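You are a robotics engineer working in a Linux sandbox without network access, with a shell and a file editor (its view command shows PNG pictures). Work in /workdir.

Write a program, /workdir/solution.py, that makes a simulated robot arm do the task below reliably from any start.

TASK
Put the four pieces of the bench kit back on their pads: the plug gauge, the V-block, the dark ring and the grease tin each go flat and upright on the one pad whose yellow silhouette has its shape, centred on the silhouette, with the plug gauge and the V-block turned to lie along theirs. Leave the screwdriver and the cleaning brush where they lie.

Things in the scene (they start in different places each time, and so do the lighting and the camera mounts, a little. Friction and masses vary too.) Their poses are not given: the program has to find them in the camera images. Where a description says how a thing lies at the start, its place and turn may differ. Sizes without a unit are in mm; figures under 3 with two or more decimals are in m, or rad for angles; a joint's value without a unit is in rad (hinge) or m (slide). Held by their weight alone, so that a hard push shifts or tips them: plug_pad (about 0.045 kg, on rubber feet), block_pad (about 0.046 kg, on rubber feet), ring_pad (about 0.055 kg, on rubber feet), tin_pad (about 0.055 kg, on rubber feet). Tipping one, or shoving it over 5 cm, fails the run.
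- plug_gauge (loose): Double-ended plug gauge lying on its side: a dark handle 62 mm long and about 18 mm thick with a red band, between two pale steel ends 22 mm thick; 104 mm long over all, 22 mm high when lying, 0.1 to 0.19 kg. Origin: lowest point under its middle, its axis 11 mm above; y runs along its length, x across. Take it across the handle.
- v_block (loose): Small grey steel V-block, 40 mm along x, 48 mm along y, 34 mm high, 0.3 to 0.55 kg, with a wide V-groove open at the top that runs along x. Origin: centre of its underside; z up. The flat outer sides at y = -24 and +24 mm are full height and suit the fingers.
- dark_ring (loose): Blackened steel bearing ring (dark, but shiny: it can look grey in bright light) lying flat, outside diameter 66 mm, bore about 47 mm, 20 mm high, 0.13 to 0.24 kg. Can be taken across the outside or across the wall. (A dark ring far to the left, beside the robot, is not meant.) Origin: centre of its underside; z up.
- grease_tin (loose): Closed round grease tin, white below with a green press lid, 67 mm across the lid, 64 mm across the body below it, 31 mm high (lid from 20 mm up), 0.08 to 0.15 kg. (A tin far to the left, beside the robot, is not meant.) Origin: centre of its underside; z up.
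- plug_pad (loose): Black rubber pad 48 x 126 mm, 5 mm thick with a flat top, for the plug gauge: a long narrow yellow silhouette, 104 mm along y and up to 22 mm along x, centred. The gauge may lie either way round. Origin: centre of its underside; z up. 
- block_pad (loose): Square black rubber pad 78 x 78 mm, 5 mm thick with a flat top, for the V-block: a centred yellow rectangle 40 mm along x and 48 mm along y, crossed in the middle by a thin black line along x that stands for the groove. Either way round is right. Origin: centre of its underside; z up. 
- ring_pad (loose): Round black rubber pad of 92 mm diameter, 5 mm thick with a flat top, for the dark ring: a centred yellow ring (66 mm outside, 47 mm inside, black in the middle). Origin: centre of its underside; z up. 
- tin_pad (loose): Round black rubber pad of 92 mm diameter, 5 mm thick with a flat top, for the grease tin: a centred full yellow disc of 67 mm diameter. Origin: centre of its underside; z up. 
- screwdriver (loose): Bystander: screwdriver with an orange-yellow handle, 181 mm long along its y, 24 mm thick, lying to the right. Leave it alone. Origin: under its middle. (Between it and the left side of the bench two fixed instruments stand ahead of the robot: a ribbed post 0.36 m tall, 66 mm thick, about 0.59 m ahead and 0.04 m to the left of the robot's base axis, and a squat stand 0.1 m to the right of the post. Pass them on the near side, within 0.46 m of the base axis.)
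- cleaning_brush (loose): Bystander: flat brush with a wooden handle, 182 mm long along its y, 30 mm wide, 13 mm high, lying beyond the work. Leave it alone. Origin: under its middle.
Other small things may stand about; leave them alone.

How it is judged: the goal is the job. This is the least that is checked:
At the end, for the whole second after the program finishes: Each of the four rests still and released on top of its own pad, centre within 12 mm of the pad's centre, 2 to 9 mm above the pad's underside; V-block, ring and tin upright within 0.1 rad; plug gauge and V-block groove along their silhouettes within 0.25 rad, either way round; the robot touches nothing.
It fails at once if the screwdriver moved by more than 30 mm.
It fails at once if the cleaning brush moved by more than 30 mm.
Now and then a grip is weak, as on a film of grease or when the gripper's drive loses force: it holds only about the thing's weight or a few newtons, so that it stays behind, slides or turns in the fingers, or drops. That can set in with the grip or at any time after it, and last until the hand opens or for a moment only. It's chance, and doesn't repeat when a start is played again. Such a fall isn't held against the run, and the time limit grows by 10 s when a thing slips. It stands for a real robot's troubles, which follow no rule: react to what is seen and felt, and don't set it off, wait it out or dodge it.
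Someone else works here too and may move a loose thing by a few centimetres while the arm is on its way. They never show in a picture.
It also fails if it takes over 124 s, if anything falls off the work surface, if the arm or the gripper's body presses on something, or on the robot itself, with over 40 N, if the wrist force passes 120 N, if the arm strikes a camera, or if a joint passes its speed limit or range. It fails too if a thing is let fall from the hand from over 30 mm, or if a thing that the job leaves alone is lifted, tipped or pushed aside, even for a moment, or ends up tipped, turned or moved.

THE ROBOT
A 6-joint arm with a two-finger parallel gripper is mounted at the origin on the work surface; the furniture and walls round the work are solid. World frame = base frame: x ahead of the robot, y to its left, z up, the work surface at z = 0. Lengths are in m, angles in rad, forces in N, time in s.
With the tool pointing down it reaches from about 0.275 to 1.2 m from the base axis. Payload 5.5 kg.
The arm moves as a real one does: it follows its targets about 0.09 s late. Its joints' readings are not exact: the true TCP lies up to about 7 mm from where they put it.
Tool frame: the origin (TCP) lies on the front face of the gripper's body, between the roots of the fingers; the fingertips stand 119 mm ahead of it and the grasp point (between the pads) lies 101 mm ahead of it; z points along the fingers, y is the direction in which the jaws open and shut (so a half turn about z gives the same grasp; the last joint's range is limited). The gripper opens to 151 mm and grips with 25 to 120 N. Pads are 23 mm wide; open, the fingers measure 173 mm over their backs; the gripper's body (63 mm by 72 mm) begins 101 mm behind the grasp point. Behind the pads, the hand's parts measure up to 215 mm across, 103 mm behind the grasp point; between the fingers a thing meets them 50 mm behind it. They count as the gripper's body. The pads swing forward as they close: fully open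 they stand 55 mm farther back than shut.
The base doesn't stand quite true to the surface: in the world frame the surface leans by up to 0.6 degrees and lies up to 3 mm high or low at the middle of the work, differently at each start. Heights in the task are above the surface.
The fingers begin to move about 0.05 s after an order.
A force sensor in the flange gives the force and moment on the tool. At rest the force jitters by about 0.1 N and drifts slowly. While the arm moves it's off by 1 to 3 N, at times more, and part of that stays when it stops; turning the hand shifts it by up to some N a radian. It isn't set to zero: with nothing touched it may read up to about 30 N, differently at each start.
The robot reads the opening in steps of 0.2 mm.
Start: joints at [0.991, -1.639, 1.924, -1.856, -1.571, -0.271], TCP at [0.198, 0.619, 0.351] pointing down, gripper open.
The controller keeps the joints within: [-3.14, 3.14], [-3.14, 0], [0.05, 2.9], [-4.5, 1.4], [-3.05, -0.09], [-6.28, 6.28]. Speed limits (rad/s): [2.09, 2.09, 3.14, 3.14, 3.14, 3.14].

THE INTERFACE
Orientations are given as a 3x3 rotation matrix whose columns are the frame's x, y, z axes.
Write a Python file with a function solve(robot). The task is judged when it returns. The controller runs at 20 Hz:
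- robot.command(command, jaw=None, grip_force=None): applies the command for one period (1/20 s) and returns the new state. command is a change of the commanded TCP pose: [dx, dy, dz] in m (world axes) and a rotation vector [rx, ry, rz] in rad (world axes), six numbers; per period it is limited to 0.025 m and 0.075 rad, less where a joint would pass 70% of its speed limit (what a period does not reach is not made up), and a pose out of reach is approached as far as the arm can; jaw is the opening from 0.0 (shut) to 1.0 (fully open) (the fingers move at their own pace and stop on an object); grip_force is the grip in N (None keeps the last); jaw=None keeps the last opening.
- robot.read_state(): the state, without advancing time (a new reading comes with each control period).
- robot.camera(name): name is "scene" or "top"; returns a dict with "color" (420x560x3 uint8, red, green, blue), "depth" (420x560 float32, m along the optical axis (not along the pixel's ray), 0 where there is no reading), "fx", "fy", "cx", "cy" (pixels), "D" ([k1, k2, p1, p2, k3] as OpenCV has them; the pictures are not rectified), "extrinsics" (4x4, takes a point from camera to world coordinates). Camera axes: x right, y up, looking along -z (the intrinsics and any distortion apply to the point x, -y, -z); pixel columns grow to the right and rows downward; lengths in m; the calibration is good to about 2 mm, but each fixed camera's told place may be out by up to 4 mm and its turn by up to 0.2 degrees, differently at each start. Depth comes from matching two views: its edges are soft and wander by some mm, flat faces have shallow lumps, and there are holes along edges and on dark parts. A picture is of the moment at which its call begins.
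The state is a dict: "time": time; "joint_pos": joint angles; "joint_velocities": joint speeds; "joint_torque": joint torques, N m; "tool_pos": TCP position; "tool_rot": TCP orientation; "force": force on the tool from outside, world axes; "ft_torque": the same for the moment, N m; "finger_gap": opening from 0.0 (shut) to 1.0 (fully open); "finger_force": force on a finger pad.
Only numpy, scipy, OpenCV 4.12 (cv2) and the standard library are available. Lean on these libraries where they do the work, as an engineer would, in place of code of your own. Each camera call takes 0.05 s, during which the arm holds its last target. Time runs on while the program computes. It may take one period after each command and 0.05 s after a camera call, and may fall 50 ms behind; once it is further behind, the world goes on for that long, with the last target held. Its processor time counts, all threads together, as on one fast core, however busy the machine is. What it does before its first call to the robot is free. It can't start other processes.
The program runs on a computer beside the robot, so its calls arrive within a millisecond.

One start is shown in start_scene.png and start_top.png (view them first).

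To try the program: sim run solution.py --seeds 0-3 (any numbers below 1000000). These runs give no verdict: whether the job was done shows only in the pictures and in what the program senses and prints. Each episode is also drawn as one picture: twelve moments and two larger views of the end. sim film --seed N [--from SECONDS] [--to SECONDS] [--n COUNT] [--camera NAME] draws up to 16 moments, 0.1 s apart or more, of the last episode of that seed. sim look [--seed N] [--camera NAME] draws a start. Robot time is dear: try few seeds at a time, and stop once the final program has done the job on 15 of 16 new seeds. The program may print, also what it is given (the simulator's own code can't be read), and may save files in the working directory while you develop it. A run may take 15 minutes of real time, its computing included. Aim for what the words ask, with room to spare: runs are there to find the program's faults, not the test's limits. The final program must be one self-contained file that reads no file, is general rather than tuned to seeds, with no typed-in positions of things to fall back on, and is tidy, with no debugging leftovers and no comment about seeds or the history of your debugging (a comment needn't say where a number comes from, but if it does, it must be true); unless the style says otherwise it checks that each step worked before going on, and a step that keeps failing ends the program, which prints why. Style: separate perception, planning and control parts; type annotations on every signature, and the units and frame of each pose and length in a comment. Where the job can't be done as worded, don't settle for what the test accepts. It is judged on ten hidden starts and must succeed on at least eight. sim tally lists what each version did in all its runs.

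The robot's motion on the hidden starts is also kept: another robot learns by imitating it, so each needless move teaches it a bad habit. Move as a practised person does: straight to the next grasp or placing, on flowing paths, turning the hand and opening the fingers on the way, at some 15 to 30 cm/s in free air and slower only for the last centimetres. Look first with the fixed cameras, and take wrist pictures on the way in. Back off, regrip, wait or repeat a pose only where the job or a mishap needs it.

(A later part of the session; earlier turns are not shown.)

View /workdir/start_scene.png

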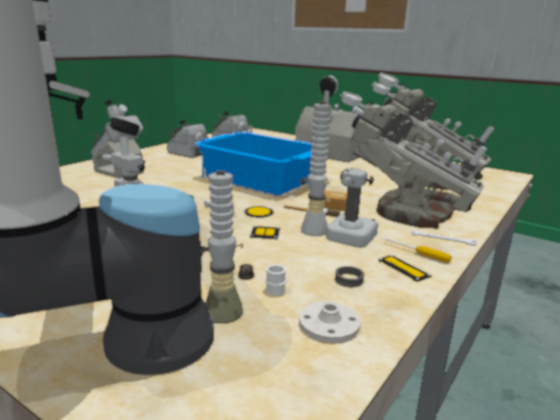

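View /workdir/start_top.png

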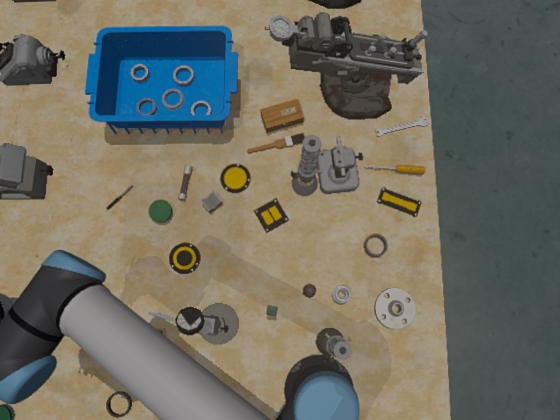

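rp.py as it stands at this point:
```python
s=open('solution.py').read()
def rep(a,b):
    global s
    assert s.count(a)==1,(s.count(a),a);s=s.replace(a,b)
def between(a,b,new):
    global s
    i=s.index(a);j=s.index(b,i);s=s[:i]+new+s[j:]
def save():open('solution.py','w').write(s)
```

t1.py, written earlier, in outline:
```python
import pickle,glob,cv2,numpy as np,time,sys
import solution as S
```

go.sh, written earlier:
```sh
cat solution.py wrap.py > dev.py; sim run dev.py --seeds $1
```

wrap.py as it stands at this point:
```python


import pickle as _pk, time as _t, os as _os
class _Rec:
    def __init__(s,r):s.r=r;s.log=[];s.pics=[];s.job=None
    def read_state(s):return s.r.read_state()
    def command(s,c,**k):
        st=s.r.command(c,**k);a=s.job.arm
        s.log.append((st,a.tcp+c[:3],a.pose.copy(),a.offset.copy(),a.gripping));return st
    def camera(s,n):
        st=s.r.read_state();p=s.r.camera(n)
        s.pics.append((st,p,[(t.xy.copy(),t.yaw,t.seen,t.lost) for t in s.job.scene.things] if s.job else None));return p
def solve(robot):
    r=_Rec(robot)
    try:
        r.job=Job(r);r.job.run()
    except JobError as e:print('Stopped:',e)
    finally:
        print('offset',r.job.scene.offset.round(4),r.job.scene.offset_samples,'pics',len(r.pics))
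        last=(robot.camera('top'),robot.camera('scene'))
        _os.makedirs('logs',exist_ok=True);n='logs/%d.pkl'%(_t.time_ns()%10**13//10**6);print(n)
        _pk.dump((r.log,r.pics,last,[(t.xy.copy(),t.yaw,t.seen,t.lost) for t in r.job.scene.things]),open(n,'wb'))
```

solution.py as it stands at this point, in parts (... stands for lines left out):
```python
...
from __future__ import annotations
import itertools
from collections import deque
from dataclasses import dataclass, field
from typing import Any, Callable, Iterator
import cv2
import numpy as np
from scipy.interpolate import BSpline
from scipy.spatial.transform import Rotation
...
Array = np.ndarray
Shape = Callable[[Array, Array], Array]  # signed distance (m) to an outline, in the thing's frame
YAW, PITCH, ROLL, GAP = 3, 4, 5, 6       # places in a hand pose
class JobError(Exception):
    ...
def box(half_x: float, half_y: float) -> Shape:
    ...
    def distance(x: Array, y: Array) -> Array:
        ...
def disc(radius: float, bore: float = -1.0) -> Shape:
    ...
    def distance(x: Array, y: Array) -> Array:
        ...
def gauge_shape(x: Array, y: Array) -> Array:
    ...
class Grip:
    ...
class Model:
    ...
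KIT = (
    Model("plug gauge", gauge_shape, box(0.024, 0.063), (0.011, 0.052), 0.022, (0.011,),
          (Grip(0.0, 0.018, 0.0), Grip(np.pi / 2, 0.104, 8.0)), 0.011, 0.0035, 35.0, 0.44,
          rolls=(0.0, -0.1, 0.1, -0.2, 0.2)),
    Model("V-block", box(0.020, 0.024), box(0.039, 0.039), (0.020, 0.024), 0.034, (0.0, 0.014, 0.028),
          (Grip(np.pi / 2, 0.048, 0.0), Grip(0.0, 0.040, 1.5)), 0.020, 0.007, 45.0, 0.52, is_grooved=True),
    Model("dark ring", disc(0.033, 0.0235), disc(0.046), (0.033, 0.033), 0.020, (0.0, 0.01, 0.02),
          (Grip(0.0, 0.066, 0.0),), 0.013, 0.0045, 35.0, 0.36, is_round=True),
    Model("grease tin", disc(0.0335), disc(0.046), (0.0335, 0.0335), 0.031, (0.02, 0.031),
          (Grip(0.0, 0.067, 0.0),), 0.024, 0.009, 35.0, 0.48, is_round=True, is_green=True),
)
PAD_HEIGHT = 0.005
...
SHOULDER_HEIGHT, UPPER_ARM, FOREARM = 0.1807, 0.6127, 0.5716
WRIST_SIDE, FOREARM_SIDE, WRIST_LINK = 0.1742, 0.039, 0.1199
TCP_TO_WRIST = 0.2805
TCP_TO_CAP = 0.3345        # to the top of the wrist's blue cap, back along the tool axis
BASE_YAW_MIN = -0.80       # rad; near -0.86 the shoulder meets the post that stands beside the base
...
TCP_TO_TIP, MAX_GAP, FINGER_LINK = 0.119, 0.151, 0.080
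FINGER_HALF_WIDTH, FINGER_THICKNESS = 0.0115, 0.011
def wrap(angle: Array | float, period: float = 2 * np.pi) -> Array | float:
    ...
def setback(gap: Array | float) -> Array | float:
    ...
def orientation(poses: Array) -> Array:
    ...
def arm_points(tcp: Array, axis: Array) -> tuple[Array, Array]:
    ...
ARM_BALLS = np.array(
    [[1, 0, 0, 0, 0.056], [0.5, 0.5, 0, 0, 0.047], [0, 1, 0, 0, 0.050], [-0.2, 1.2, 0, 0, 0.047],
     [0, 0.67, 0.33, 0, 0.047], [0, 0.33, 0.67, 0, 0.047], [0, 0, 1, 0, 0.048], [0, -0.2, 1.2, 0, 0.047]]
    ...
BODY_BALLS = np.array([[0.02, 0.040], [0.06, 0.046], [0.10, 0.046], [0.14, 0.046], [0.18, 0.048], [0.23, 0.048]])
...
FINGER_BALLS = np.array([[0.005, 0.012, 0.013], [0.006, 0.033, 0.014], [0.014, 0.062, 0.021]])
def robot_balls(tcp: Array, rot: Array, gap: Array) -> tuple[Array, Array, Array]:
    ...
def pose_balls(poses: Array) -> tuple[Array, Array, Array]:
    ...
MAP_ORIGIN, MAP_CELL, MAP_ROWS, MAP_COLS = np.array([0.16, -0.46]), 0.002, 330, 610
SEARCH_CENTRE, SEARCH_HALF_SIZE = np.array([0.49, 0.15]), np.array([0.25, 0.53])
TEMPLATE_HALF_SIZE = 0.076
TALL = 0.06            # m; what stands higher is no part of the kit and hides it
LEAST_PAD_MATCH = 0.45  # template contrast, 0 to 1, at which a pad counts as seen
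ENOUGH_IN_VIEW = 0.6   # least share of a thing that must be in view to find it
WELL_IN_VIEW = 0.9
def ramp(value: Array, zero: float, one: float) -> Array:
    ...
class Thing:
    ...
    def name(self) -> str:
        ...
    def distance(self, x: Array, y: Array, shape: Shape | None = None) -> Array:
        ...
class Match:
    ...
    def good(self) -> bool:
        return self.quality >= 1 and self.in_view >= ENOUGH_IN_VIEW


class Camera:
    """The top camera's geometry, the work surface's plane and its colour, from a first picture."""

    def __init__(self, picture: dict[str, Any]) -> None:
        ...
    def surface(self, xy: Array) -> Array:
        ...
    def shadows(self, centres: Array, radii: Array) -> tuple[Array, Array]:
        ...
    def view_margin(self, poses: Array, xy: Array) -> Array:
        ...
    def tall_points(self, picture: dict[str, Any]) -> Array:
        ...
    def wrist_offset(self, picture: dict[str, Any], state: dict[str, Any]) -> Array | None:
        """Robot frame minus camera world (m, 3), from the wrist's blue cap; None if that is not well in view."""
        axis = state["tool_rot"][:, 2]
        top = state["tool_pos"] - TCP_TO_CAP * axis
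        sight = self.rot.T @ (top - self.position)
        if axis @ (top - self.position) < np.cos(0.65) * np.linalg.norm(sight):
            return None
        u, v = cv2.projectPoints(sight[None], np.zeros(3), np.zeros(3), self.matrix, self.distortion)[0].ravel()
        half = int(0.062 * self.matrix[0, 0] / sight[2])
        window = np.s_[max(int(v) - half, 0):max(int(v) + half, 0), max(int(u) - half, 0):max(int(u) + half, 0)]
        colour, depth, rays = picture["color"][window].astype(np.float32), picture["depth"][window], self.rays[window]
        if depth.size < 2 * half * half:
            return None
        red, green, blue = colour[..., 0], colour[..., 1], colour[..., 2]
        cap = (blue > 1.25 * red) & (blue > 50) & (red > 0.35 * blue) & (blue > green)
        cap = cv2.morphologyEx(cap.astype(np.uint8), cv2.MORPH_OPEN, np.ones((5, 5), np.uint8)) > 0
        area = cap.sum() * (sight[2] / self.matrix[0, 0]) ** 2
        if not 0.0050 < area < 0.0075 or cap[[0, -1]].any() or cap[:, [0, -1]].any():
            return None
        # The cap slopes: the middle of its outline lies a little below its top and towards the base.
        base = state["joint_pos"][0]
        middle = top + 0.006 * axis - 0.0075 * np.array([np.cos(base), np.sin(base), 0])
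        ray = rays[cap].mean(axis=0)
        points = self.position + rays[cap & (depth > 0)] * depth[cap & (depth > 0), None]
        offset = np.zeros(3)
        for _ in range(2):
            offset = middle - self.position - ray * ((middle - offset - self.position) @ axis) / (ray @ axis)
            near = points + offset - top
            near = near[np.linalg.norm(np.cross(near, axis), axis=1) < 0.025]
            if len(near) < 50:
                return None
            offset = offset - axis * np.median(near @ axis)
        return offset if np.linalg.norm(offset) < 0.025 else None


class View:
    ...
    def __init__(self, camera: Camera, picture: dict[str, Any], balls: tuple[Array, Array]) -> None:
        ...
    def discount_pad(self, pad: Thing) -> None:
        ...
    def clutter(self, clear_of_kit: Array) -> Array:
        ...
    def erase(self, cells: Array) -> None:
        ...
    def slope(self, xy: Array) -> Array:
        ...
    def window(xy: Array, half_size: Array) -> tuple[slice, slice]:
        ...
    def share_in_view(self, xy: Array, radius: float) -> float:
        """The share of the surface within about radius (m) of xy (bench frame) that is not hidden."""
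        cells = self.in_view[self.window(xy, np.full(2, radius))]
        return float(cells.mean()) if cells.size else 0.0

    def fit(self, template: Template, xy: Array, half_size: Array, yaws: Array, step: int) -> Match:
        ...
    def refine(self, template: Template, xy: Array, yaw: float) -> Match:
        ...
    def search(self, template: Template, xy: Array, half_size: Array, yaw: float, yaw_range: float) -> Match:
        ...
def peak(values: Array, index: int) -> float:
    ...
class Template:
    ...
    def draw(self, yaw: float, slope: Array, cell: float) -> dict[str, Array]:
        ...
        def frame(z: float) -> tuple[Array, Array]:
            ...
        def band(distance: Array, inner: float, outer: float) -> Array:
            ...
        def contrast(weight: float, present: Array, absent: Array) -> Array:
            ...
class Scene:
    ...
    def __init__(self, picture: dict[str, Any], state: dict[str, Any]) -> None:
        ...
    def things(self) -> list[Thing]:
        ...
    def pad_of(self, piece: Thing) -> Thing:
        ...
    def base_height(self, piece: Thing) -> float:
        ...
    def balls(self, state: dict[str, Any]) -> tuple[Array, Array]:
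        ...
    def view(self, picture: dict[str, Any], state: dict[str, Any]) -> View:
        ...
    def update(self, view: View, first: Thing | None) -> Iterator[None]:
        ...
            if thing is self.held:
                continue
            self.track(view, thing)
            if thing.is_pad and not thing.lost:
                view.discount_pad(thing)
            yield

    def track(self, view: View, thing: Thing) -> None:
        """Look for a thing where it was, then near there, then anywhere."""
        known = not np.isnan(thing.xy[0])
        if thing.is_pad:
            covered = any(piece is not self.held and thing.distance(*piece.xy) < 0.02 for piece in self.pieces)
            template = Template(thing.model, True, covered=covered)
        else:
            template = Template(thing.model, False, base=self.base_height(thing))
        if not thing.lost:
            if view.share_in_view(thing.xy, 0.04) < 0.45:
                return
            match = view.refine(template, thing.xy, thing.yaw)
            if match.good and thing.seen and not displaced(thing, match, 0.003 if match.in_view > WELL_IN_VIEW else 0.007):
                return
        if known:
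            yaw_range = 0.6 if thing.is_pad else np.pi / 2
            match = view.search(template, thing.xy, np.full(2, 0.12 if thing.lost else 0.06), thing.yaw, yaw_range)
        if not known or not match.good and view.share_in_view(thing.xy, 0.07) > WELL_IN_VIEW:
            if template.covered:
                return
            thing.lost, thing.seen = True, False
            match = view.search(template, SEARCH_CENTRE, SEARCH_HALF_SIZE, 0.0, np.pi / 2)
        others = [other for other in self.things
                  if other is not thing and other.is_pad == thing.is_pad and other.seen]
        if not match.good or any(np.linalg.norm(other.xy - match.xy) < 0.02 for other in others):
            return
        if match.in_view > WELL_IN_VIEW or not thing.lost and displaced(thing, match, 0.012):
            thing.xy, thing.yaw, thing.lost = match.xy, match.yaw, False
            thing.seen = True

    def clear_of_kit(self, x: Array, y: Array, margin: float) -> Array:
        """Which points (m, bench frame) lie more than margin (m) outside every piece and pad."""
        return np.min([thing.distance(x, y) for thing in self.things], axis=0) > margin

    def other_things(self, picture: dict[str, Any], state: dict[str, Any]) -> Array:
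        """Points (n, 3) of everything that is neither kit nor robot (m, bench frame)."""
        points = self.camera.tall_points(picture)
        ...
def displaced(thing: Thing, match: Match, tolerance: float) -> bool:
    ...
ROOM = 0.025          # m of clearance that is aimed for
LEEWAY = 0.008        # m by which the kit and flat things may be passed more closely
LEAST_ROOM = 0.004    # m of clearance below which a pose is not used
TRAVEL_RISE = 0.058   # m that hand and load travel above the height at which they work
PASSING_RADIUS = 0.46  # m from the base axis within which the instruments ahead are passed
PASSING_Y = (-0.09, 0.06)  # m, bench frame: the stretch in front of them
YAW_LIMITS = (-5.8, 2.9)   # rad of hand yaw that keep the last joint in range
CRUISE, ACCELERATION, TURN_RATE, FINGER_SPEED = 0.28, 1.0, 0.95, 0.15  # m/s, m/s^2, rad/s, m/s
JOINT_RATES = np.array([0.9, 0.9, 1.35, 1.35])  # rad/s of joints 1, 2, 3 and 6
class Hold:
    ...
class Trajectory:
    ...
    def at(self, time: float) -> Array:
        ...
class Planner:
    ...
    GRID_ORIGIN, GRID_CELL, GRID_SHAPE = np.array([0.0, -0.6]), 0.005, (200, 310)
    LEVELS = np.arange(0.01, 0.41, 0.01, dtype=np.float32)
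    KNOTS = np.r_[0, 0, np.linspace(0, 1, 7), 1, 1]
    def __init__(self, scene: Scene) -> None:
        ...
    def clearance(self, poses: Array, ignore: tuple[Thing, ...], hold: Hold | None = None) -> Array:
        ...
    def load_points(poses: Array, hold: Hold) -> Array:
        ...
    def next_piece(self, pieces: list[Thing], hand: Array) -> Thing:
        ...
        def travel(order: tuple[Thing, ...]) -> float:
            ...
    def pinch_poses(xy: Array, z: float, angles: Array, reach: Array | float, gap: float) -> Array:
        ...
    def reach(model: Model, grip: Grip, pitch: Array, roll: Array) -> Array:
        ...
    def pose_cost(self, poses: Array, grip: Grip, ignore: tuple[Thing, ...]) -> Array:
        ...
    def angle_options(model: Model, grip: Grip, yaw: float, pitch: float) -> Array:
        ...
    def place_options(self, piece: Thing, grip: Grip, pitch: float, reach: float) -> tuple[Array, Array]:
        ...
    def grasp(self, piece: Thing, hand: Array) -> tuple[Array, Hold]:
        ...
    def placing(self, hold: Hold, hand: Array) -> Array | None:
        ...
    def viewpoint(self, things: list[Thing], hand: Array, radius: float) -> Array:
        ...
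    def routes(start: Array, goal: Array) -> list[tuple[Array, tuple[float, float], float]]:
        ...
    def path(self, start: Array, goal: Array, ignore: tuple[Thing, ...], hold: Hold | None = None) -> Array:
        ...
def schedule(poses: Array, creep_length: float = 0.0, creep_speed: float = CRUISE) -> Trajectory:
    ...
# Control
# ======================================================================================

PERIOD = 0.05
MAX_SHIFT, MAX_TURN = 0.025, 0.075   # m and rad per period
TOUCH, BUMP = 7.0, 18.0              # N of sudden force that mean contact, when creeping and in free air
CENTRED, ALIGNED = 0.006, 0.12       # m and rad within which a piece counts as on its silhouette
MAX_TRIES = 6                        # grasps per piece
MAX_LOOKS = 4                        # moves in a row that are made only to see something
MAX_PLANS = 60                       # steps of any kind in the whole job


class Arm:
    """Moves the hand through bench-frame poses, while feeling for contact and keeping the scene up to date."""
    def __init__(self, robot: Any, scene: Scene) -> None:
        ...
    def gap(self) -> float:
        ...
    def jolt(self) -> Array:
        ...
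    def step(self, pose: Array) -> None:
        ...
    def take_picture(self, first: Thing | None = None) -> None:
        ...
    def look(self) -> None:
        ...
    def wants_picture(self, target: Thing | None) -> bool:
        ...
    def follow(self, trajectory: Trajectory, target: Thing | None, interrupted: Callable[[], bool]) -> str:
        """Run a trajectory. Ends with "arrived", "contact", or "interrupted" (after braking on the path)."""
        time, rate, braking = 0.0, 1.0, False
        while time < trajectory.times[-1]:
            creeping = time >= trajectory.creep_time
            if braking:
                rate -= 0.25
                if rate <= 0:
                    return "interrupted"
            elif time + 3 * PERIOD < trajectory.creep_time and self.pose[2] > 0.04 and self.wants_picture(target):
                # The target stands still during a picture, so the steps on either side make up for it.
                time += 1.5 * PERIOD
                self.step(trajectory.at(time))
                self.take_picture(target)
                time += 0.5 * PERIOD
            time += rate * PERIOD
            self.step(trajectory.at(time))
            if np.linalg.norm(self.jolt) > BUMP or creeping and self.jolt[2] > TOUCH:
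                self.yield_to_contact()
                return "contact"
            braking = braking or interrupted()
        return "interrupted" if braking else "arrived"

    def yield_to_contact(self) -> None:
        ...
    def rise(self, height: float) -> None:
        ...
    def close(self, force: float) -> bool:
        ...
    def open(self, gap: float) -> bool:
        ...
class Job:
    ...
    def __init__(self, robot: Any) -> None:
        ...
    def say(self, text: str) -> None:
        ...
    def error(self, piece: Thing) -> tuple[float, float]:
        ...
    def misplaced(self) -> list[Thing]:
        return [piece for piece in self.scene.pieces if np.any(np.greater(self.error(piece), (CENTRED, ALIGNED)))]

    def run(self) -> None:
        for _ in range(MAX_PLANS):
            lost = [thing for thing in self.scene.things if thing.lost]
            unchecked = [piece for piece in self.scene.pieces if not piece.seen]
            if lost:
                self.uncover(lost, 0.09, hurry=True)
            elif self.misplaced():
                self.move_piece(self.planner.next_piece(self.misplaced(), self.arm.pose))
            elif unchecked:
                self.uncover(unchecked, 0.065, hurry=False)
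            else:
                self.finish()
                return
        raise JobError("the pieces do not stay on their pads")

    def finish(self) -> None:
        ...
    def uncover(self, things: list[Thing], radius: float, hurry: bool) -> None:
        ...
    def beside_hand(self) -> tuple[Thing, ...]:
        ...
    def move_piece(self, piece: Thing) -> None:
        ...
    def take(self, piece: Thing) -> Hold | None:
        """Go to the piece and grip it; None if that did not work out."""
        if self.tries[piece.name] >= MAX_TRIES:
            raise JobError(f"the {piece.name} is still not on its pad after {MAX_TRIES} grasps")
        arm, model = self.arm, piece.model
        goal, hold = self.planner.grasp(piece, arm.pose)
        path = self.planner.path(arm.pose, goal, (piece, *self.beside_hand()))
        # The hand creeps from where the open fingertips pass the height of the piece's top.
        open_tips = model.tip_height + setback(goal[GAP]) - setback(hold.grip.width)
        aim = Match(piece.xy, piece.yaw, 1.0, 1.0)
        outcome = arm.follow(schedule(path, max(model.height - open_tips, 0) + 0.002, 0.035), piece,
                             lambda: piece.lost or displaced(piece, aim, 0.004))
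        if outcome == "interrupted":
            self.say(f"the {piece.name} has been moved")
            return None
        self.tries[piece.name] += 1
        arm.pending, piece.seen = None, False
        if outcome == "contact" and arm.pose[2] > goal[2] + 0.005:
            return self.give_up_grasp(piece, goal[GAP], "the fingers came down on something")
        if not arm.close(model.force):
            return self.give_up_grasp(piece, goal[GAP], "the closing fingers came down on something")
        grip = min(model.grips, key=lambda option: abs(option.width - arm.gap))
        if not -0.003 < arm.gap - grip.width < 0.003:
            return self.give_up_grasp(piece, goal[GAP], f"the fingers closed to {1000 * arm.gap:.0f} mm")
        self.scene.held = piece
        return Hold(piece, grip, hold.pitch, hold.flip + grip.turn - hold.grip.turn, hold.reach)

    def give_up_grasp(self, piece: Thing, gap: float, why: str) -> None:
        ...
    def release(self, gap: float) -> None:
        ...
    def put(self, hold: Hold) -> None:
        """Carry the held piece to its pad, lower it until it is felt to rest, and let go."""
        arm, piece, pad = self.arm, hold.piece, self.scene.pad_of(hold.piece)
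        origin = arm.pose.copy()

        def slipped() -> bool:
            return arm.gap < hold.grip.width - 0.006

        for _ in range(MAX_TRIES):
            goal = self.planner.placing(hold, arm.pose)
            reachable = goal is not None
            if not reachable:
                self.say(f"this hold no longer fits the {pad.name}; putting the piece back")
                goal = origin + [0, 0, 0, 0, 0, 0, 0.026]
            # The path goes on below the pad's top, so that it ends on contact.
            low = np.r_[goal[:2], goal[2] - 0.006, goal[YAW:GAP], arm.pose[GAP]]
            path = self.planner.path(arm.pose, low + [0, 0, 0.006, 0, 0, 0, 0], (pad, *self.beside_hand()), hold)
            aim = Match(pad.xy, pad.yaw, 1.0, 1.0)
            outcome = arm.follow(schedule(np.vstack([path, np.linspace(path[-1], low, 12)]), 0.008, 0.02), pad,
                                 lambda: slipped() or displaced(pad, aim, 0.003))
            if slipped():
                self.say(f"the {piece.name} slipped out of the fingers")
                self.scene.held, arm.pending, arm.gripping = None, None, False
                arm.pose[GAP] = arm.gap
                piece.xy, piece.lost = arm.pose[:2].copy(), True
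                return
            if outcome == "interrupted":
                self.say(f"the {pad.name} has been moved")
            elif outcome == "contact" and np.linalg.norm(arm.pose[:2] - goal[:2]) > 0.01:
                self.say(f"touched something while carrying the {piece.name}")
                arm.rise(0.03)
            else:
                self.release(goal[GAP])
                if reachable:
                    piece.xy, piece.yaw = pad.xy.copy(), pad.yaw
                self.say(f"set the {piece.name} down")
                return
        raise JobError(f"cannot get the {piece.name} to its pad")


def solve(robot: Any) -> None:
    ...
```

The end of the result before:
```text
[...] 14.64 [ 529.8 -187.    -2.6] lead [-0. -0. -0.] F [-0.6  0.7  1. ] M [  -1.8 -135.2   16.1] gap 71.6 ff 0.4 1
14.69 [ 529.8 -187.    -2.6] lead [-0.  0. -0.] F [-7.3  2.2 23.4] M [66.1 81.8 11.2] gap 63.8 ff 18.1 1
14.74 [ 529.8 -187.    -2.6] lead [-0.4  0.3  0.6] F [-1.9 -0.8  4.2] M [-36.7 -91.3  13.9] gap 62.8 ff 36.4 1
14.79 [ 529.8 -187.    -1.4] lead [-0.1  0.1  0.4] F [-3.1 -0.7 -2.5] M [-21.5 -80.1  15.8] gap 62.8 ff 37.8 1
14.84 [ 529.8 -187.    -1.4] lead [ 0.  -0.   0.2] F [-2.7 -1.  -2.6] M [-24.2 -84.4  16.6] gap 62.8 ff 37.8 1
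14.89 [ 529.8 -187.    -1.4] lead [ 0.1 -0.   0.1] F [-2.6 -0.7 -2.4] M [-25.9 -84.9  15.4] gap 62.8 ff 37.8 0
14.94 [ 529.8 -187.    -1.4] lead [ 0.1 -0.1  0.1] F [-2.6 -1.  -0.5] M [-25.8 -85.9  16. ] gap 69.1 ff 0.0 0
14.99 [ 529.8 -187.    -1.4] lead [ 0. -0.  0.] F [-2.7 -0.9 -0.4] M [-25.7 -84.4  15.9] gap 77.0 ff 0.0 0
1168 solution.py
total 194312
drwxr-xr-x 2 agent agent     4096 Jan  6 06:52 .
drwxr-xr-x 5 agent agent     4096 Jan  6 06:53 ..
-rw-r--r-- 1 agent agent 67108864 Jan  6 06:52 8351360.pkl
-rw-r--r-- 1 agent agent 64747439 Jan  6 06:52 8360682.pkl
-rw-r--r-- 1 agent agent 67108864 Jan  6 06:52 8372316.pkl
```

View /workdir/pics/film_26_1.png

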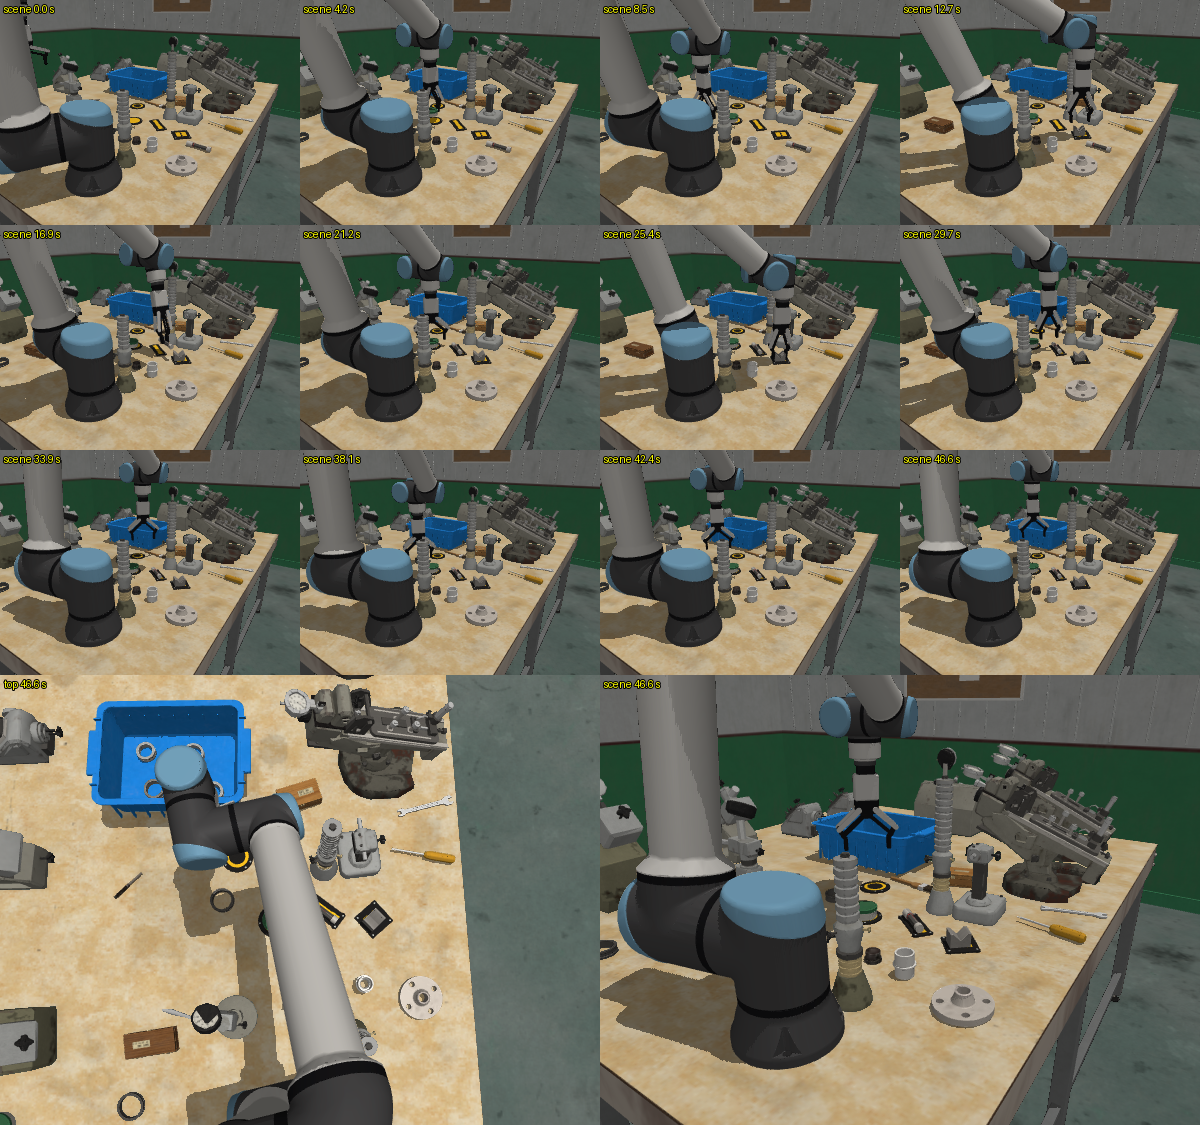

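```bash
cd /workdir; cat > p3.py <<'E'
from rp import *
rep("""        time, rate, braking = 0.0, 1.0, False
""","""        time, rate, braking = 0.0, 1.0, False
        self.forces.extend([self.state["force"]] * self.forces.maxlen)
""")
rep("""outcome == "contact" and arm.pose[2] > goal[2] + 0.005:""","""outcome == "contact" and np.linalg.norm(arm.pose[:3] - goal[:3]) > 0.005:""")
rep("""        grip = min(model.grips, key=lambda option: abs(option.width - arm.gap))
        if not -0.003 < arm.gap - grip.width < 0.003:""","""        grip = min(model.grips, key=lambda option: abs(option.width - SQUEEZE - arm.gap))
        if abs(grip.width - SQUEEZE - arm.gap) > 0.0035:""")
rep("MAX_TRIES = 6 ","SQUEEZE = 0.002                      # m by which the opening reads less than the width of a held piece\nMAX_TRIES = 6 ")
rep("hold.flip + grip.turn - hold.grip.turn, hold.reach)","hold.flip + grip.turn - hold.grip.turn,\n                    hold.reach - (arm.pose[2] - goal[2]))")
rep("""        origin = arm.pose.copy()
""","""        origin, width = arm.pose.copy(), arm.gap
""")
rep("arm.gap < hold.grip.width - 0.006","arm.gap < width - 0.006")
rep("0.008, 0.02), pad","0.008, 0.012), pad")
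save()
E
python3 p3.py; rm -rf logs
python3 - <<'E'
s=open('/workdir/wrap.py').read()
s=s.replace("_pk.dump((r.log,r.pics,last,","[_pk.dump(r.pics[i:i+30],open(n+'.p%d'%(i//30),'wb')) for i in range(0,len(r.pics),30)];_pk.dump((r.log,None,last,")
open('/workdir/wrap.py','w').write(s)
E
sh go.sh 0-3
```

```text
seed 0: ran (30.43 s, 0.18 s of it while the program computed)
  peaks (forces smoothed over 0.04 s; joint_speed as a share of its limit): {'wrist_N': 39.32, 'joint_speed': 0.44}
  printed:
      5.0 s: set the grease tin down
      8.9 s: set the dark ring down
     14.7 s: set the V-block down
     21.2 s: set the plug gauge down
     24.7 s: set the grease tin down
     27.9 s: set the dark ring down
     29.0 s: the plug gauge is on its pad, 5.6 mm and 0.01 rad off
     29.0 s: the V-block is on its pad, 3.0 mm and 0.06 rad off
     29.0 s: the dark ring is on its pad, 1.2 mm and 0.00 rad off
     29.0 s: the grease tin is on its pad, 2.2 mm and 0.00 rad off
    offset [-0.0049  0.0005  0.005 ] 24 pics 28
    logs/8491575.pkl
seed 1: ran (41.39 s, 0.19 s of it while the program computed)
  peaks (forces smoothed over 0.04 s; joint_speed as a share of its limit): {'wrist_N': 43.49, 'joint_speed': 0.55}
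  printed:
      5.0 s: set the grease tin down
     10.8 s: set the V-block down
     15.8 s: set the plug gauge down
     19.2 s: set the V-block down
     22.7 s: set the grease tin down
     26.4 s: set the dark ring down
     30.3 s: set the plug gauge down
     32.0 s: the plug gauge has been moved
     34.7 s: set the plug gauge down
     38.8 s: set the plug gauge down
     39.9 s: the plug gauge is on its pad, 5.3 mm and 0.00 rad off
     39.9 s: the V-block is on its pad, 5.3 mm and 0.08 rad off
     39.9 s: the dark ring is on its pad, 5.0 mm and 0.00 rad off
     39.9 s: the grease tin is on its pad, 2.5 mm and 0.00 rad off
    offset [ 0.0009 -0.0033  0.0051] 34 pics 38
    logs/8498044.pkl
seed 2: ran (28.04 s, 0.19 s of it while the program computed)
  peaks (forces smoothed over 0.04 s; joint_speed as a share of its limit): {'wrist_N': 30.13, 'joint_speed': 0.45}; upsets: ['plug_gauge was moved 19 mm at 1.4 s']
  printed:
      5.9 s: set the V-block down
      8.2 s: the dark ring slipped out of the fingers
     12.4 s: set the V-block down
     16.5 s: set the dark ring down
     20.4 s: set the grease tin down
     24.8 s: set the plug gauge down
     26.6 s: the plug gauge has been moved
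     26.6 s: the plug gauge is on its pad, 6.0 mm and 0.00 rad off
     26.6 s: the V-block is on its pad, 1.8 mm and 0.05 rad off
     26.6 s: the dark ring is on its pad, 3.8 mm and 0.00 rad off
     26.6 s: the grease tin is on its pad, 4.2 mm and 0.00 rad off
    offset [-0.004   0.0008  0.0016] 24 pics 28
    logs/8500727.pkl
seed 3: ran (29.63 s, 0.23 s of it while the program computed)
  peaks (forces smoothed over 0.04 s; joint_speed as a share of its limit): {'wrist_N': 37.07, 'joint_speed': 0.5}; upsets: ['plug_gauge was moved 25 mm at 1.6 s']
  printed:
      4.6 s: set the dark ring down
     10.0 s: set the plug gauge down
     14.9 s: set the grease tin down
     18.2 s: set the dark ring down
     24.6 s: set the V-block down
     28.2 s: set the plug gauge down
    Stopped: no grasp of the V-block leaves room both where it lies and at its pad
    offset [-0.0004  0.0079  0.0027] 20 pics 29
    logs/8485925.pkl
seed 0 drawn, picture: /workdir/pics/film_30_0.png
seed 1 drawn, picture: /workdir/pics/film_30_1.png
seed 2 drawn, picture: /workdir/pics/film_30_2.png
seed 3 drawn, picture: /workdir/pics/film_30_3.png
4 run
```

```bash
cd /workdir; cat > an.py <<'E'
from t1 import *
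def load(f):
    log,_,last,fin=pickle.load(open(f,'rb'));pics=[]
    for p in sorted(glob.glob(f+'.p*')):pics+=pickle.load(open(p,'rb'))
    return log,pics,last,fin
def events(f):
    log,pics,last,fin=load(f);sc=S.Scene(pics[0][1],pics[0][0]);out=[]
    g=np.array([l[4] for l in log]);on=np.nonzero(g[1:]&~g[:-1])[0];off=np.nonzero(~g[1:]&g[:-1])[0]
    for a,b,nx in zip(on,off,list(on[1:])+[None]):
        pa,pb=log[a][2],log[b][2];tb=log[b][0]['time']
        if pb[2]>.03:continue
        k=int(np.argmin([np.linalg.norm(t.xy-pb[:2]) for t in sc.things[:4]]))
        for i,(st,p,bel) in enumerate(pics):
            if st['time']<tb:continue
            nb=pics[i+1][2] if i+1<len(pics) else fin
            if nb[4+k][2]:
                out.append(dict(f=f,k=k,t=tb,pa=pa,pb=pb,oa=log[a][3],ob=log[b][3],qa=log[a][0]['joint_pos'][0],qb=log[b][0]['joint_pos'][0],e=nb[4+k][0]-nb[k][0],dy=S.wrap(nb[4+k][1]-nb[k][1],np.pi),pic=p,st=st,bel=nb,sc=sc));break
    return out
if __name__=='__main__':
    ev=sum([events(f) for f in (sys.argv[1:] or sorted(glob.glob('logs/*.pkl')))],[]);A=[];B=[];crops=[]
    u=lambda a:np.array([np.cos(a),np.sin(a)])
    for e in ev:
        j,t,t0=u(e['pb'][3]),u(e['pb'][3]+np.pi/2),u(e['pa'][3]+np.pi/2)
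        print(e['f'][5:12],e['k'],'t%.0f'%e['t'],e['pb'][[0,1,3,4]].round(2),'e',(e['e']*1000).round(1),'j %.1f t %.1f dyaw %.2f'%(e['e']@j*1000,e['e']@t*1000,e['dy']*(e['k']<2)),'off',(e['oa']*1000).round(1),(e['ob']*1000).round(1))
        bas=lambda q,p:np.array([u(q),u(q+np.pi/2),(p[:2]-[.25,.11])/.85,[1,0],[0,1]])
        if np.linalg.norm(e['e'])<.014:
            A+=[bas(e['qb'],e['pb'])@j,bas(e['qb'],e['pb'])@t-bas(e['qa'],e['pa'])@t0];B+=[e['e']@j*1000,e['e']@t*1000]
        sc=e['sc']
        for th,b in zip(sc.things,e['bel']):th.xy,th.yaw,th.seen=b[:3]
        im=cv2.remap(e['pic']['color'],*sc.camera.lookup,cv2.INTER_CUBIC)[...,::-1];w=S.View.window(sc.things[e['k']].xy,np.full(2,.07))
        c=cv2.resize(im[w],(284,284),interpolation=cv2.INTER_CUBIC);X=cv2.resize(sc.camera.map_x[w],(284,284));Y=cv2.resize(sc.camera.map_y[w],(284,284))
        for th,z,col,sh in((sc.things[e['k']],.005,(255,128,0),None),(sc.things[4+e['k']],.005+S.KIT[e['k']].seen_at[-1]+.006*(e['k']==1),(0,0,255),None)):
            l=(th.xy-sc.camera.eye[:2])/sc.camera.eye[2]*z;d=th.distance(X-l[0],Y-l[1]);c[abs(d)<.0003]=col
        crops.append(cv2.putText(c[::-1,::-1].copy(),'%.1f'%(np.linalg.norm(e['e'])*1000),(2,15),0,.5,(255,255,255)))
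    A=np.array(A);B=np.array(B);print('rms',np.sqrt((B**2).mean()))
    for cols in([0],[0,1],[0,1,2],[0,1,2,3,4]):
        w=np.linalg.lstsq(A[:,cols],B,rcond=None)[0];print(cols,w,np.std(B-A[:,cols]@w))
    crops=crops[:42]
    while len(crops)%7:crops.append(crops[0]*0)
    cv2.imwrite('a.png',np.vstack([np.hstack(crops[i:i+7]) for i in range(0,len(crops),7)]))
E
python3 an.py
```

View /workdir/a.png

```text
8485925 2 t4 [ 0.46  0.25 -0.26  0.  ] e [-5.1  3.6] j -5.8 t 2.1 dyaw 0.00 off [-3.1  2.   6.7] [-2.9  2.2  6.7]
8485925 0 t10 [ 0.43 -0.07 -0.58  0.  ] e [-3.5  6.3] j -6.4 t 3.3 dyaw -0.00 off [-3.   2.3  6.9] [-2.8  2.5  6.5]
8485925 3 t15 [0.55 0.44 0.   0.  ] e [-5.9  0.3] j -5.9 t 0.3 dyaw 0.00 off [-2.7  2.7  6. ] [-2.8  2.6  6.5]
8485925 2 t18 [0.46 0.25 0.   0.  ] e [-6.1 -0.7] j -6.1 t -0.7 dyaw 0.00 off [-2.8  2.6  6.6] [-2.8  2.6  6.6]
8485925 1 t24 [ 0.31 -0.3  -0.28 -0.5 ] e [-4.7  0.2] j -4.5 t -1.0 dyaw 1.48 off [-2.6  3.2  6.2] [-1.5  6.4  4.5]
8491575 3 t5 [ 0.59  0.22 -0.26  0.  ] e [-5.7  4.7] j -6.7 t 3.0 dyaw 0.00 off [-6.7  0.4  4.5] [-5.9  0.6  4.9]
8491575 2 t9 [ 0.44  0.15 -0.26  0.  ] e [-6.2  3.9] j -6.9 t 2.1 dyaw 0.00 off [-5.6  0.6  4.8] [-5.6  0.7  4.6]
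8491575 1 t15 [ 0.4  -0.21 -1.66 -0.2 ] e [1.5 2.7] j -2.8 t 1.2 dyaw -0.06 off [-5.   0.9  4.4] [-3.7  0.9  4.3]
8491575 0 t21 [ 0.5   0.47 -0.38  0.  ] e [-3.1  4.6] j -4.6 t 3.2 dyaw 0.01 off [-3.3  1.4  4.8] [-4.5  0.9  4.6]
8491575 3 t25 [ 0.59  0.22 -0.26  0.  ] e [-0.3 -2.2] j 0.2 t -2.2 dyaw 0.00 off [-5.1  0.7  5.1] [-5.1  0.7  5.1]
8491575 2 t28 [ 0.44  0.15 -0.26  0.  ] e [-0.9  0.8] j -1.0 t 0.6 dyaw 0.00 off [-5.1  0.6  5.1] [-5.1  0.6  5.1]
8498044 3 t5 [ 0.44  0.17 -0.26  0.  ] e [-8.   6.8] j -9.5 t 4.5 dyaw 0.00 off [-1.2 -1.5  3.6] [-0.3 -1.6  4.2]
8498044 1 t11 [ 0.44 -0.1  -0.86  0.  ] e [ 2.9 11.9] j -7.1 t 10.0 dyaw -0.05 off [ 0.  -2.   4.6] [ 0.2 -2.5  4.9]
8498044 0 t16 [ 0.47  0.04 -0.67 -0.3 ] e [-10.3  -1.3] j -7.2 t -7.4 dyaw 0.01 off [ 1.  -2.4  4.9] [ 1.7 -0.7  4. ]
8498044 1 t19 [ 0.44 -0.1  -0.86  0.  ] e [-7.2  0.8] j -5.3 t -4.9 dyaw 0.08 off [ 1.9 -0.4  4.2] [ 1.9 -0.4  4.2]
8498044 3 t23 [ 0.44  0.17 -0.79  0.  ] e [2.5 0.1] j 1.7 t 1.8 dyaw 0.00 off [ 1.2 -2.3  4.8] [ 1.2 -2.3  4.8]
8498044 2 t26 [ 0.62  0.28 -0.79  0.  ] e [-1.2  4.8] j -4.3 t 2.5 dyaw 0.00 off [ 1.1 -2.4  4.8] [ 1.  -2.3  4.8]
8498044 0 t30 [ 0.47  0.04 -0.67  0.  ] e [-8.3  1.1] j -7.2 t -4.3 dyaw -0.00 off [ 0.9 -2.4  4.8] [ 0.9 -2.4  4.8]
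8498044 0 t35 [ 0.47  0.04 -0.67  0.  ] e [-10.2  -0.7] j -7.6 t -6.9 dyaw -0.00 off [ 0.9 -3.1  4.9] [ 0.9 -3.1  4.9]
8498044 0 t39 [ 0.47  0.04 -0.67  0.  ] e [0.4 5.3] j -3.0 t 4.4 dyaw -0.00 off [ 0.9 -3.2  5.1] [ 0.9 -3.2  5.1]
8500727 1 t6 [ 0.42 -0.13 -1.16  0.  ] e [-0.4  7.9] j -7.4 t 2.8 dyaw -0.03 off [-5.3 -0.2  1.7] [-4.4 -0.4  1.7]
8500727 1 t12 [ 0.42 -0.13 -1.16  0.  ] e [-2.5  7.4] j -7.8 t 0.6 dyaw -0.08 off [-3.5  0.4  2.1] [-3.5  0.4  2.1]
8500727 2 t16 [ 0.46  0.08 -1.05  0.  ] e [-1.3  3.5] j -3.7 t 0.6 dyaw 0.00 off [-3.3  0.1  2. ] [-3.6  0.5  2.3]
8500727 3 t20 [ 0.42  0.2  -0.79  0.  ] e [-1.3  4. ] j -3.8 t 1.9 dyaw 0.00 off [-3.6  0.5  2.1] [-3.6  0.5  2. ]
8500727 0 t25 [ 0.56  0.29 -0.88  0.  ] e [0.8 6.7] j -4.6 t 4.9 dyaw 0.01 off [-3.7  0.6  2. ] [-3.7  0.8  1.7]
rms 4.889961964020223
[0] [-5.309] 3.122576719215375
[0, 1] [-5.01   0.618] 3.111884286149441
[0, 1, 2] [-7.315  0.347  6.798] 3.0601221994369876
[0, 1, 2, 3, 4] [-8.271 -0.624  8.361  1.302  1.896] 3.0083892485706354
```

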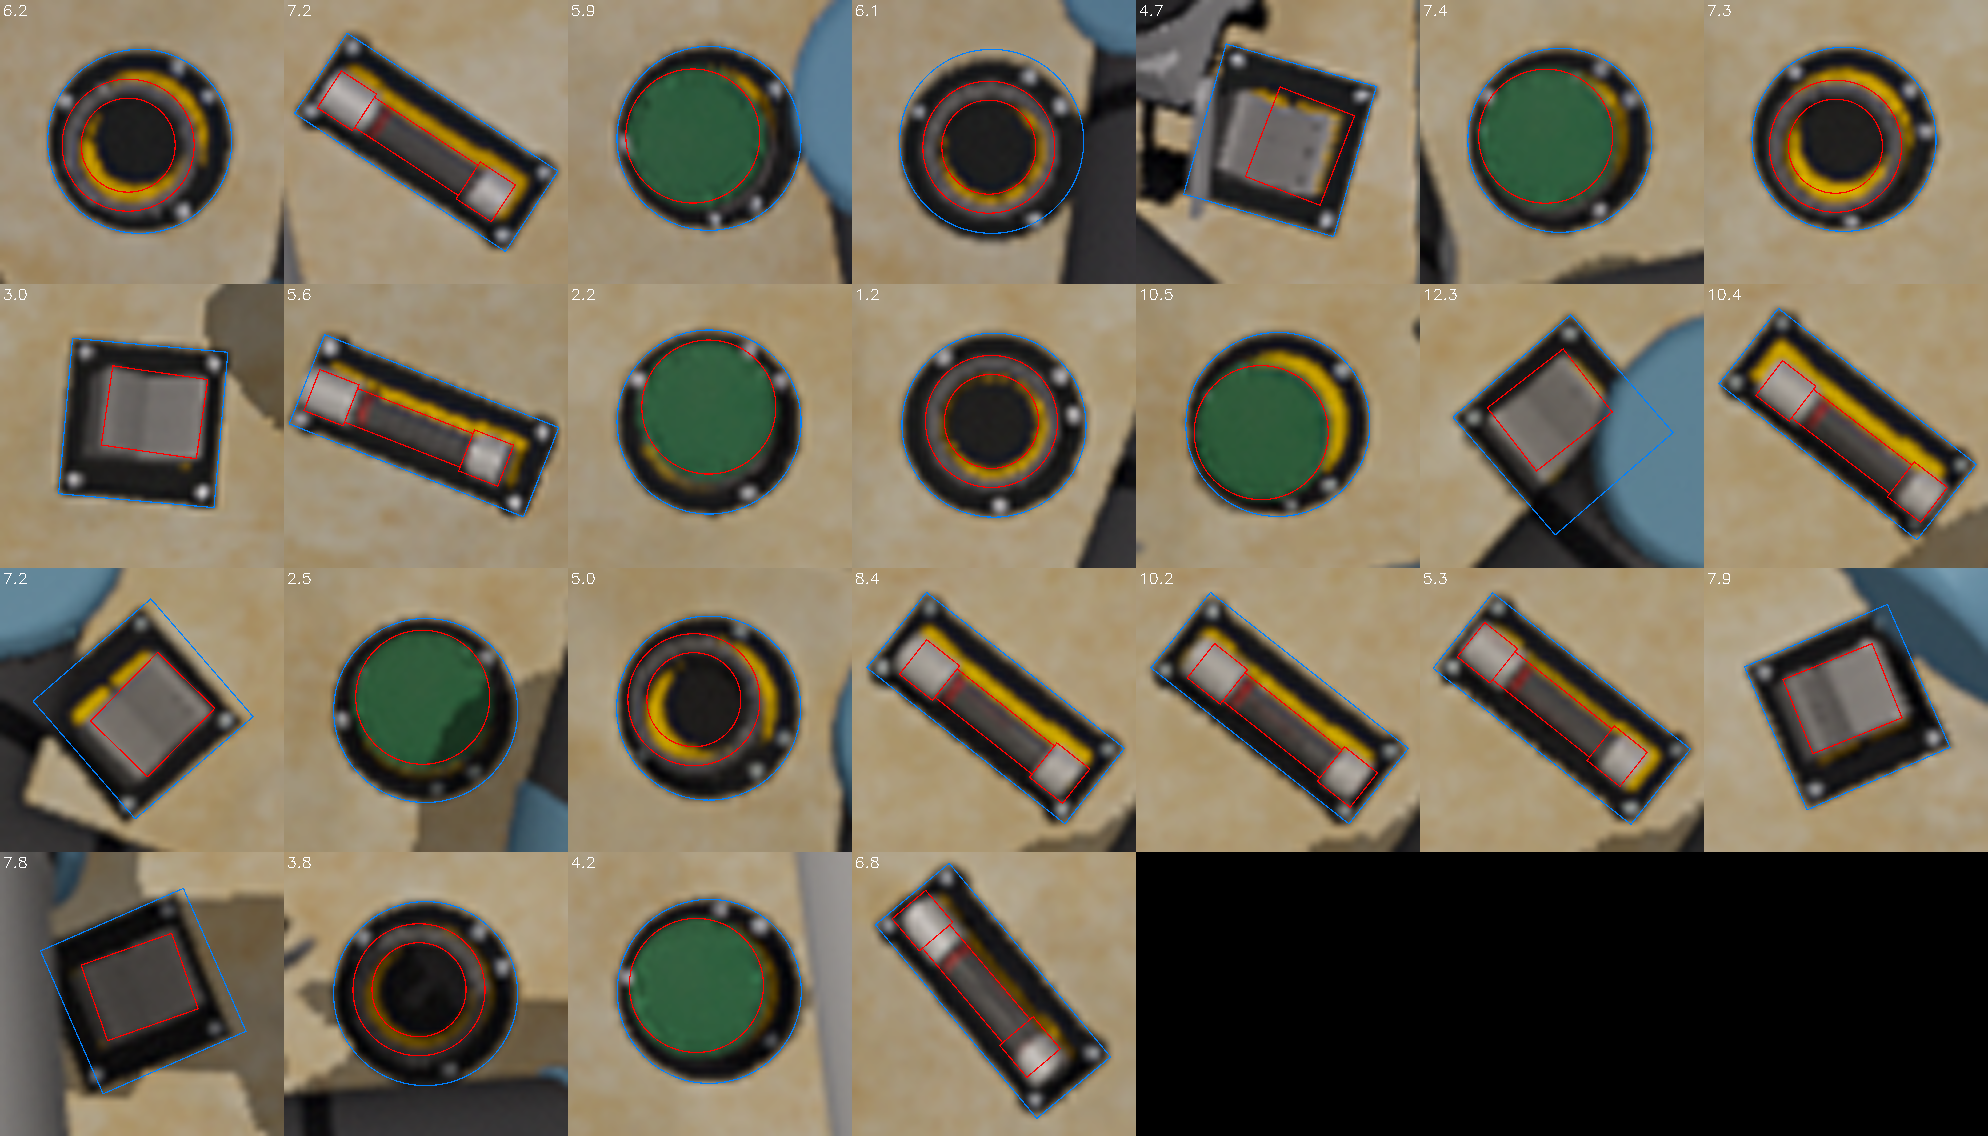

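```bash
cd /workdir; cat > p4.py <<'E'
from rp import *
rep("""        # The cap slopes: the middle of its outline lies a little below its top and towards the base.
        base = state["joint_pos"][0]
        middle = top + 0.006 * axis - 0.0075 * np.array([np.cos(base), np.sin(base), 0])
""","""        middle = top + 0.0135 * axis  # the point on the axis that shows in the middle of the cap's outline
""")
between("    def track(self","    def clear_of_kit",'''    def track(self, view: View, thing: Thing) -> None:
        """Look for a thing where it was, then near there, then anywhere."""
        if thing.is_pad:
            covered = any(piece is not self.held and thing.distance(*piece.xy) < 0.02 for piece in self.pieces)
            template = Template(thing.model, True, covered=covered)
        else:
            covered = False
            template = Template(thing.model, False, base=self.base_height(thing))
        if np.isnan(thing.xy[0]):
            match = view.search(template, SEARCH_CENTRE, SEARCH_HALF_SIZE, 0.0, np.pi / 2)
        elif thing.lost:
            match = view.search(template, thing.xy, np.full(2, 0.12), thing.yaw, np.pi / 2)
        elif view.share_in_view(thing.xy, 0.04) < 0.45:
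            return
        else:
            match = view.refine(template, thing.xy, thing.yaw)
            if match.good and thing.seen and not displaced(thing, match, 0.002 if match.clear else 0.007):
                return
            match = view.search(template, thing.xy, np.full(2, 0.06), thing.yaw, 0.6)
        if not match.good and not covered and view.share_in_view(thing.xy, 0.07) > WELL_IN_VIEW:
            thing.lost, thing.seen = True, False
            match = view.search(template, SEARCH_CENTRE, SEARCH_HALF_SIZE, 0.0, np.pi / 2)
        taken = any(other is not thing and other.is_pad == thing.is_pad and other.seen
                    and np.linalg.norm(other.xy - match.xy) < 0.02 for other in self.things)
        if not match.good or taken:
            return
        # A half-hidden thing can show that it has been moved, but not that it is exactly in place.
        moved = thing.seen and not covered and template.base == 0 and np.linalg.norm(match.xy - thing.xy) > 0.01
        if match.clear or moved or np.isnan(thing.xy[0]):
            thing.xy, thing.yaw, thing.seen, thing.lost = match.xy, match.yaw, True, False

''')
rep('''and self.in_view >= ENOUGH_IN_VIEW
''','''and self.in_view >= ENOUGH_IN_VIEW

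    @property
    def clear(self) -> bool:
        return self.in_view >= WELL_IN_VIEW
''')
rep('''        cells = self.in_view[self.window(xy, np.full(2, radius))]
''','''        if np.isnan(xy[0]):
            return 0.0
        cells = self.in_view[self.window(xy, np.full(2, radius))]
''')
rep('''        return [piece for piece in self.scene.pieces if np.any(np.greater(self.error(piece), (CENTRED, ALIGNED)))]
''','''        """The pieces known to be off their silhouettes."""
        def off(piece: Thing) -> bool:
            distance, angle = self.error(piece)
            checked = piece.seen and self.scene.pad_of(piece).seen
            return distance > 0.03 or checked and (distance > CENTRED or angle > ALIGNED)
        return [piece for piece in self.scene.pieces if off(piece)]
''')
rep("unchecked = [piece for piece in self.scene.pieces if not piece.seen]","unchecked = [thing for thing in self.scene.things if not thing.seen]")
rep("piece.xy, piece.yaw = pad.xy.copy(), pad.yaw\n","piece.xy, piece.yaw, pad.seen = pad.xy.copy(), pad.yaw, False\n")
rep("self.uncover(unchecked, 0.065,","self.uncover(unchecked, 0.07,")
save()
E
python3 p4.py; cat > t3.py <<'E'
from an import *
for f in sorted(glob.glob('logs/*.pkl'))[:2]:
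    log,pics,last,fin=load(f);cam=S.Camera(pics[0][1]);print(f)
    for st,p,_ in pics:
        o=cam.wrist_offset(p,st);print('%.1f'%st['time'],st['tool_pos'].round(2),st['tool_rot'][:2,2].round(2),None if o is None else (o*1000).round(1))
E
python3 t3.py
```

```text
logs/8485925.pkl
0.0 [0.2  0.62 0.35] [0. 0.] None
0.3 [0.2  0.62 0.35] [0. 0.] None
0.6 [0.22 0.6  0.33] [0. 0.] None
0.9 [0.27 0.55 0.29] [0. 0.] None
1.2 [0.33 0.51 0.24] [0. 0.] [1.6 3.  6.9]
1.5 [0.37 0.46 0.2 ] [-0.  0.] [2.3 3.6 5.6]
2.9 [0.41 0.43 0.15] [-0. -0.] [2.6 3.8 6. ]
5.0 [0.46 0.25 0.16] [-0. -0.] [3.5 2.6 5.6]
5.8 [0.54 0.24 0.18] [-0.  0.] [1.1 2.  7.3]
7.7 [0.57 0.23 0.16] [-0.  0.] [1.6 2.  6.9]
8.0 [0.53 0.19 0.18] [0. 0.] [2.3 1.8 6. ]
8.4 [0.46 0.09 0.18] [-0.  0.] [3.1 1.7 5.2]
10.3 [ 0.42 -0.06  0.16] [-0.  0.] [2.5 0.4 4.5]
10.6 [ 0.42 -0.    0.18] [ 0. -0.] [2.7 0.7 5. ]
12.7 [0.53 0.12 0.16] [-0. -0.] [3.1 1.7 4.8]
13.0 [0.53 0.18 0.18] [ 0. -0.] [2.3 1.9 6.7]
13.3 [0.54 0.26 0.18] [-0. -0.] [1.6 2.5 6.2]
15.2 [0.55 0.44 0.16] [-0. -0.] [1.4 2.9 6.3]
18.5 [0.46 0.25 0.16] [-0. -0.] [3.4 2.6 5.8]
19.1 [0.43 0.31 0.18] [-0.1  -0.19] [2.  3.8 4.9]
19.4 [0.42 0.34 0.18] [-0.22 -0.24] None
21.4 [0.41 0.36 0.14] [-0.43 -0.22] None
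22.2 [0.39 0.17 0.17] [-0.36 -0.32] None
22.5 [0.38 0.1  0.17] [-0.32 -0.36] None
22.8 [0.36 0.02 0.17] [-0.28 -0.39] None
23.1 [ 0.35 -0.06  0.17] [-0.24 -0.42] [2.6 4.  4.5]
23.4 [ 0.34 -0.14  0.17] [-0.19 -0.44] [3.7 3.9 3.9]
24.9 [ 0.33 -0.24  0.14] [-0.13 -0.46] [4.1 3.2 1.9]
25.2 [ 0.35 -0.21  0.17] [-0.13 -0.37] [3.9 2.9 3.2]
logs/8491575.pkl
0.0 [0.2  0.62 0.35] [ 0. -0.] None
0.3 [0.2  0.62 0.35] [0. 0.] None
0.6 [0.22 0.59 0.33] [0. 0.] None
0.9 [0.26 0.54 0.29] [0. 0.] None
1.2 [0.31 0.48 0.25] [0. 0.] [-1.8  1.7  3.9]
1.5 [0.36 0.43 0.21] [0. 0.] [-1.   1.8  4.1]
3.0 [0.38 0.39 0.16] [-0. -0.] [-0.7  1.9  4.4]
3.3 [0.43 0.35 0.19] [0. 0.] [-0.3  1.4  4.7]
3.6 [0.49 0.3  0.19] [-0.  0.] [0.3 1.1 4.2]
5.3 [0.58 0.22 0.17] [-0. -0.] [-0.2  0.4  4. ]
7.3 [0.54 0.35 0.17] [0. 0.] [-1.   1.3  3.7]
9.2 [0.43 0.15 0.17] [-0. -0.] [ 1.3 -0.5  3.8]
10.1 [0.42 0.24 0.19] [-0.11 -0.07] [0.7 1.3 3.1]
12.0 [0.42 0.27 0.16] [-0.2  -0.03] [0.7 0.9 2.5]
12.6 [0.42 0.15 0.19] [-0.2  -0.02] [1.  0.  2.5]
13.4 [ 0.42 -0.09  0.18] [-0.2   0.01] [ 0.6 -1.2  3.9]
15.0 [ 0.42 -0.21  0.16] [-0.2   0.02] [-0.2 -0.   5.2]
17.4 [ 0.54 -0.3   0.16] [ 0. -0.] [-0.6 -0.5  4.2]
18.2 [ 0.43 -0.1   0.18] [-0.  0.] [ 0.6 -2.1  4.3]
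19.1 [0.42 0.13 0.19] [-0. -0.] [ 1.4 -0.6  3.2]
19.4 [0.43 0.21 0.19] [-0. -0.] [0.8 0.9 3.8]
19.7 [0.45 0.29 0.19] [-0. -0.] [0.5 1.2 4. ]
21.6 [0.49 0.47 0.17] [-0. -0.] [-1.8  1.2  5.3]
22.5 [0.57 0.26 0.19] [0. 0.] [-0.7  0.6  5.2]
25.0 [0.58 0.22 0.17] [-0.  0.] [-0.5  0.2  4.9]
28.2 [0.43 0.15 0.16] [-0.  0.] [ 1.1 -0.5  4.3]
28.7 [0.41 0.09 0.21] [0. 0.] [ 0.9 -0.9  4.7]
29.0 [0.39 0.04 0.21] [ 0. -0.] [ 1.1 -1.6  4.4]
```

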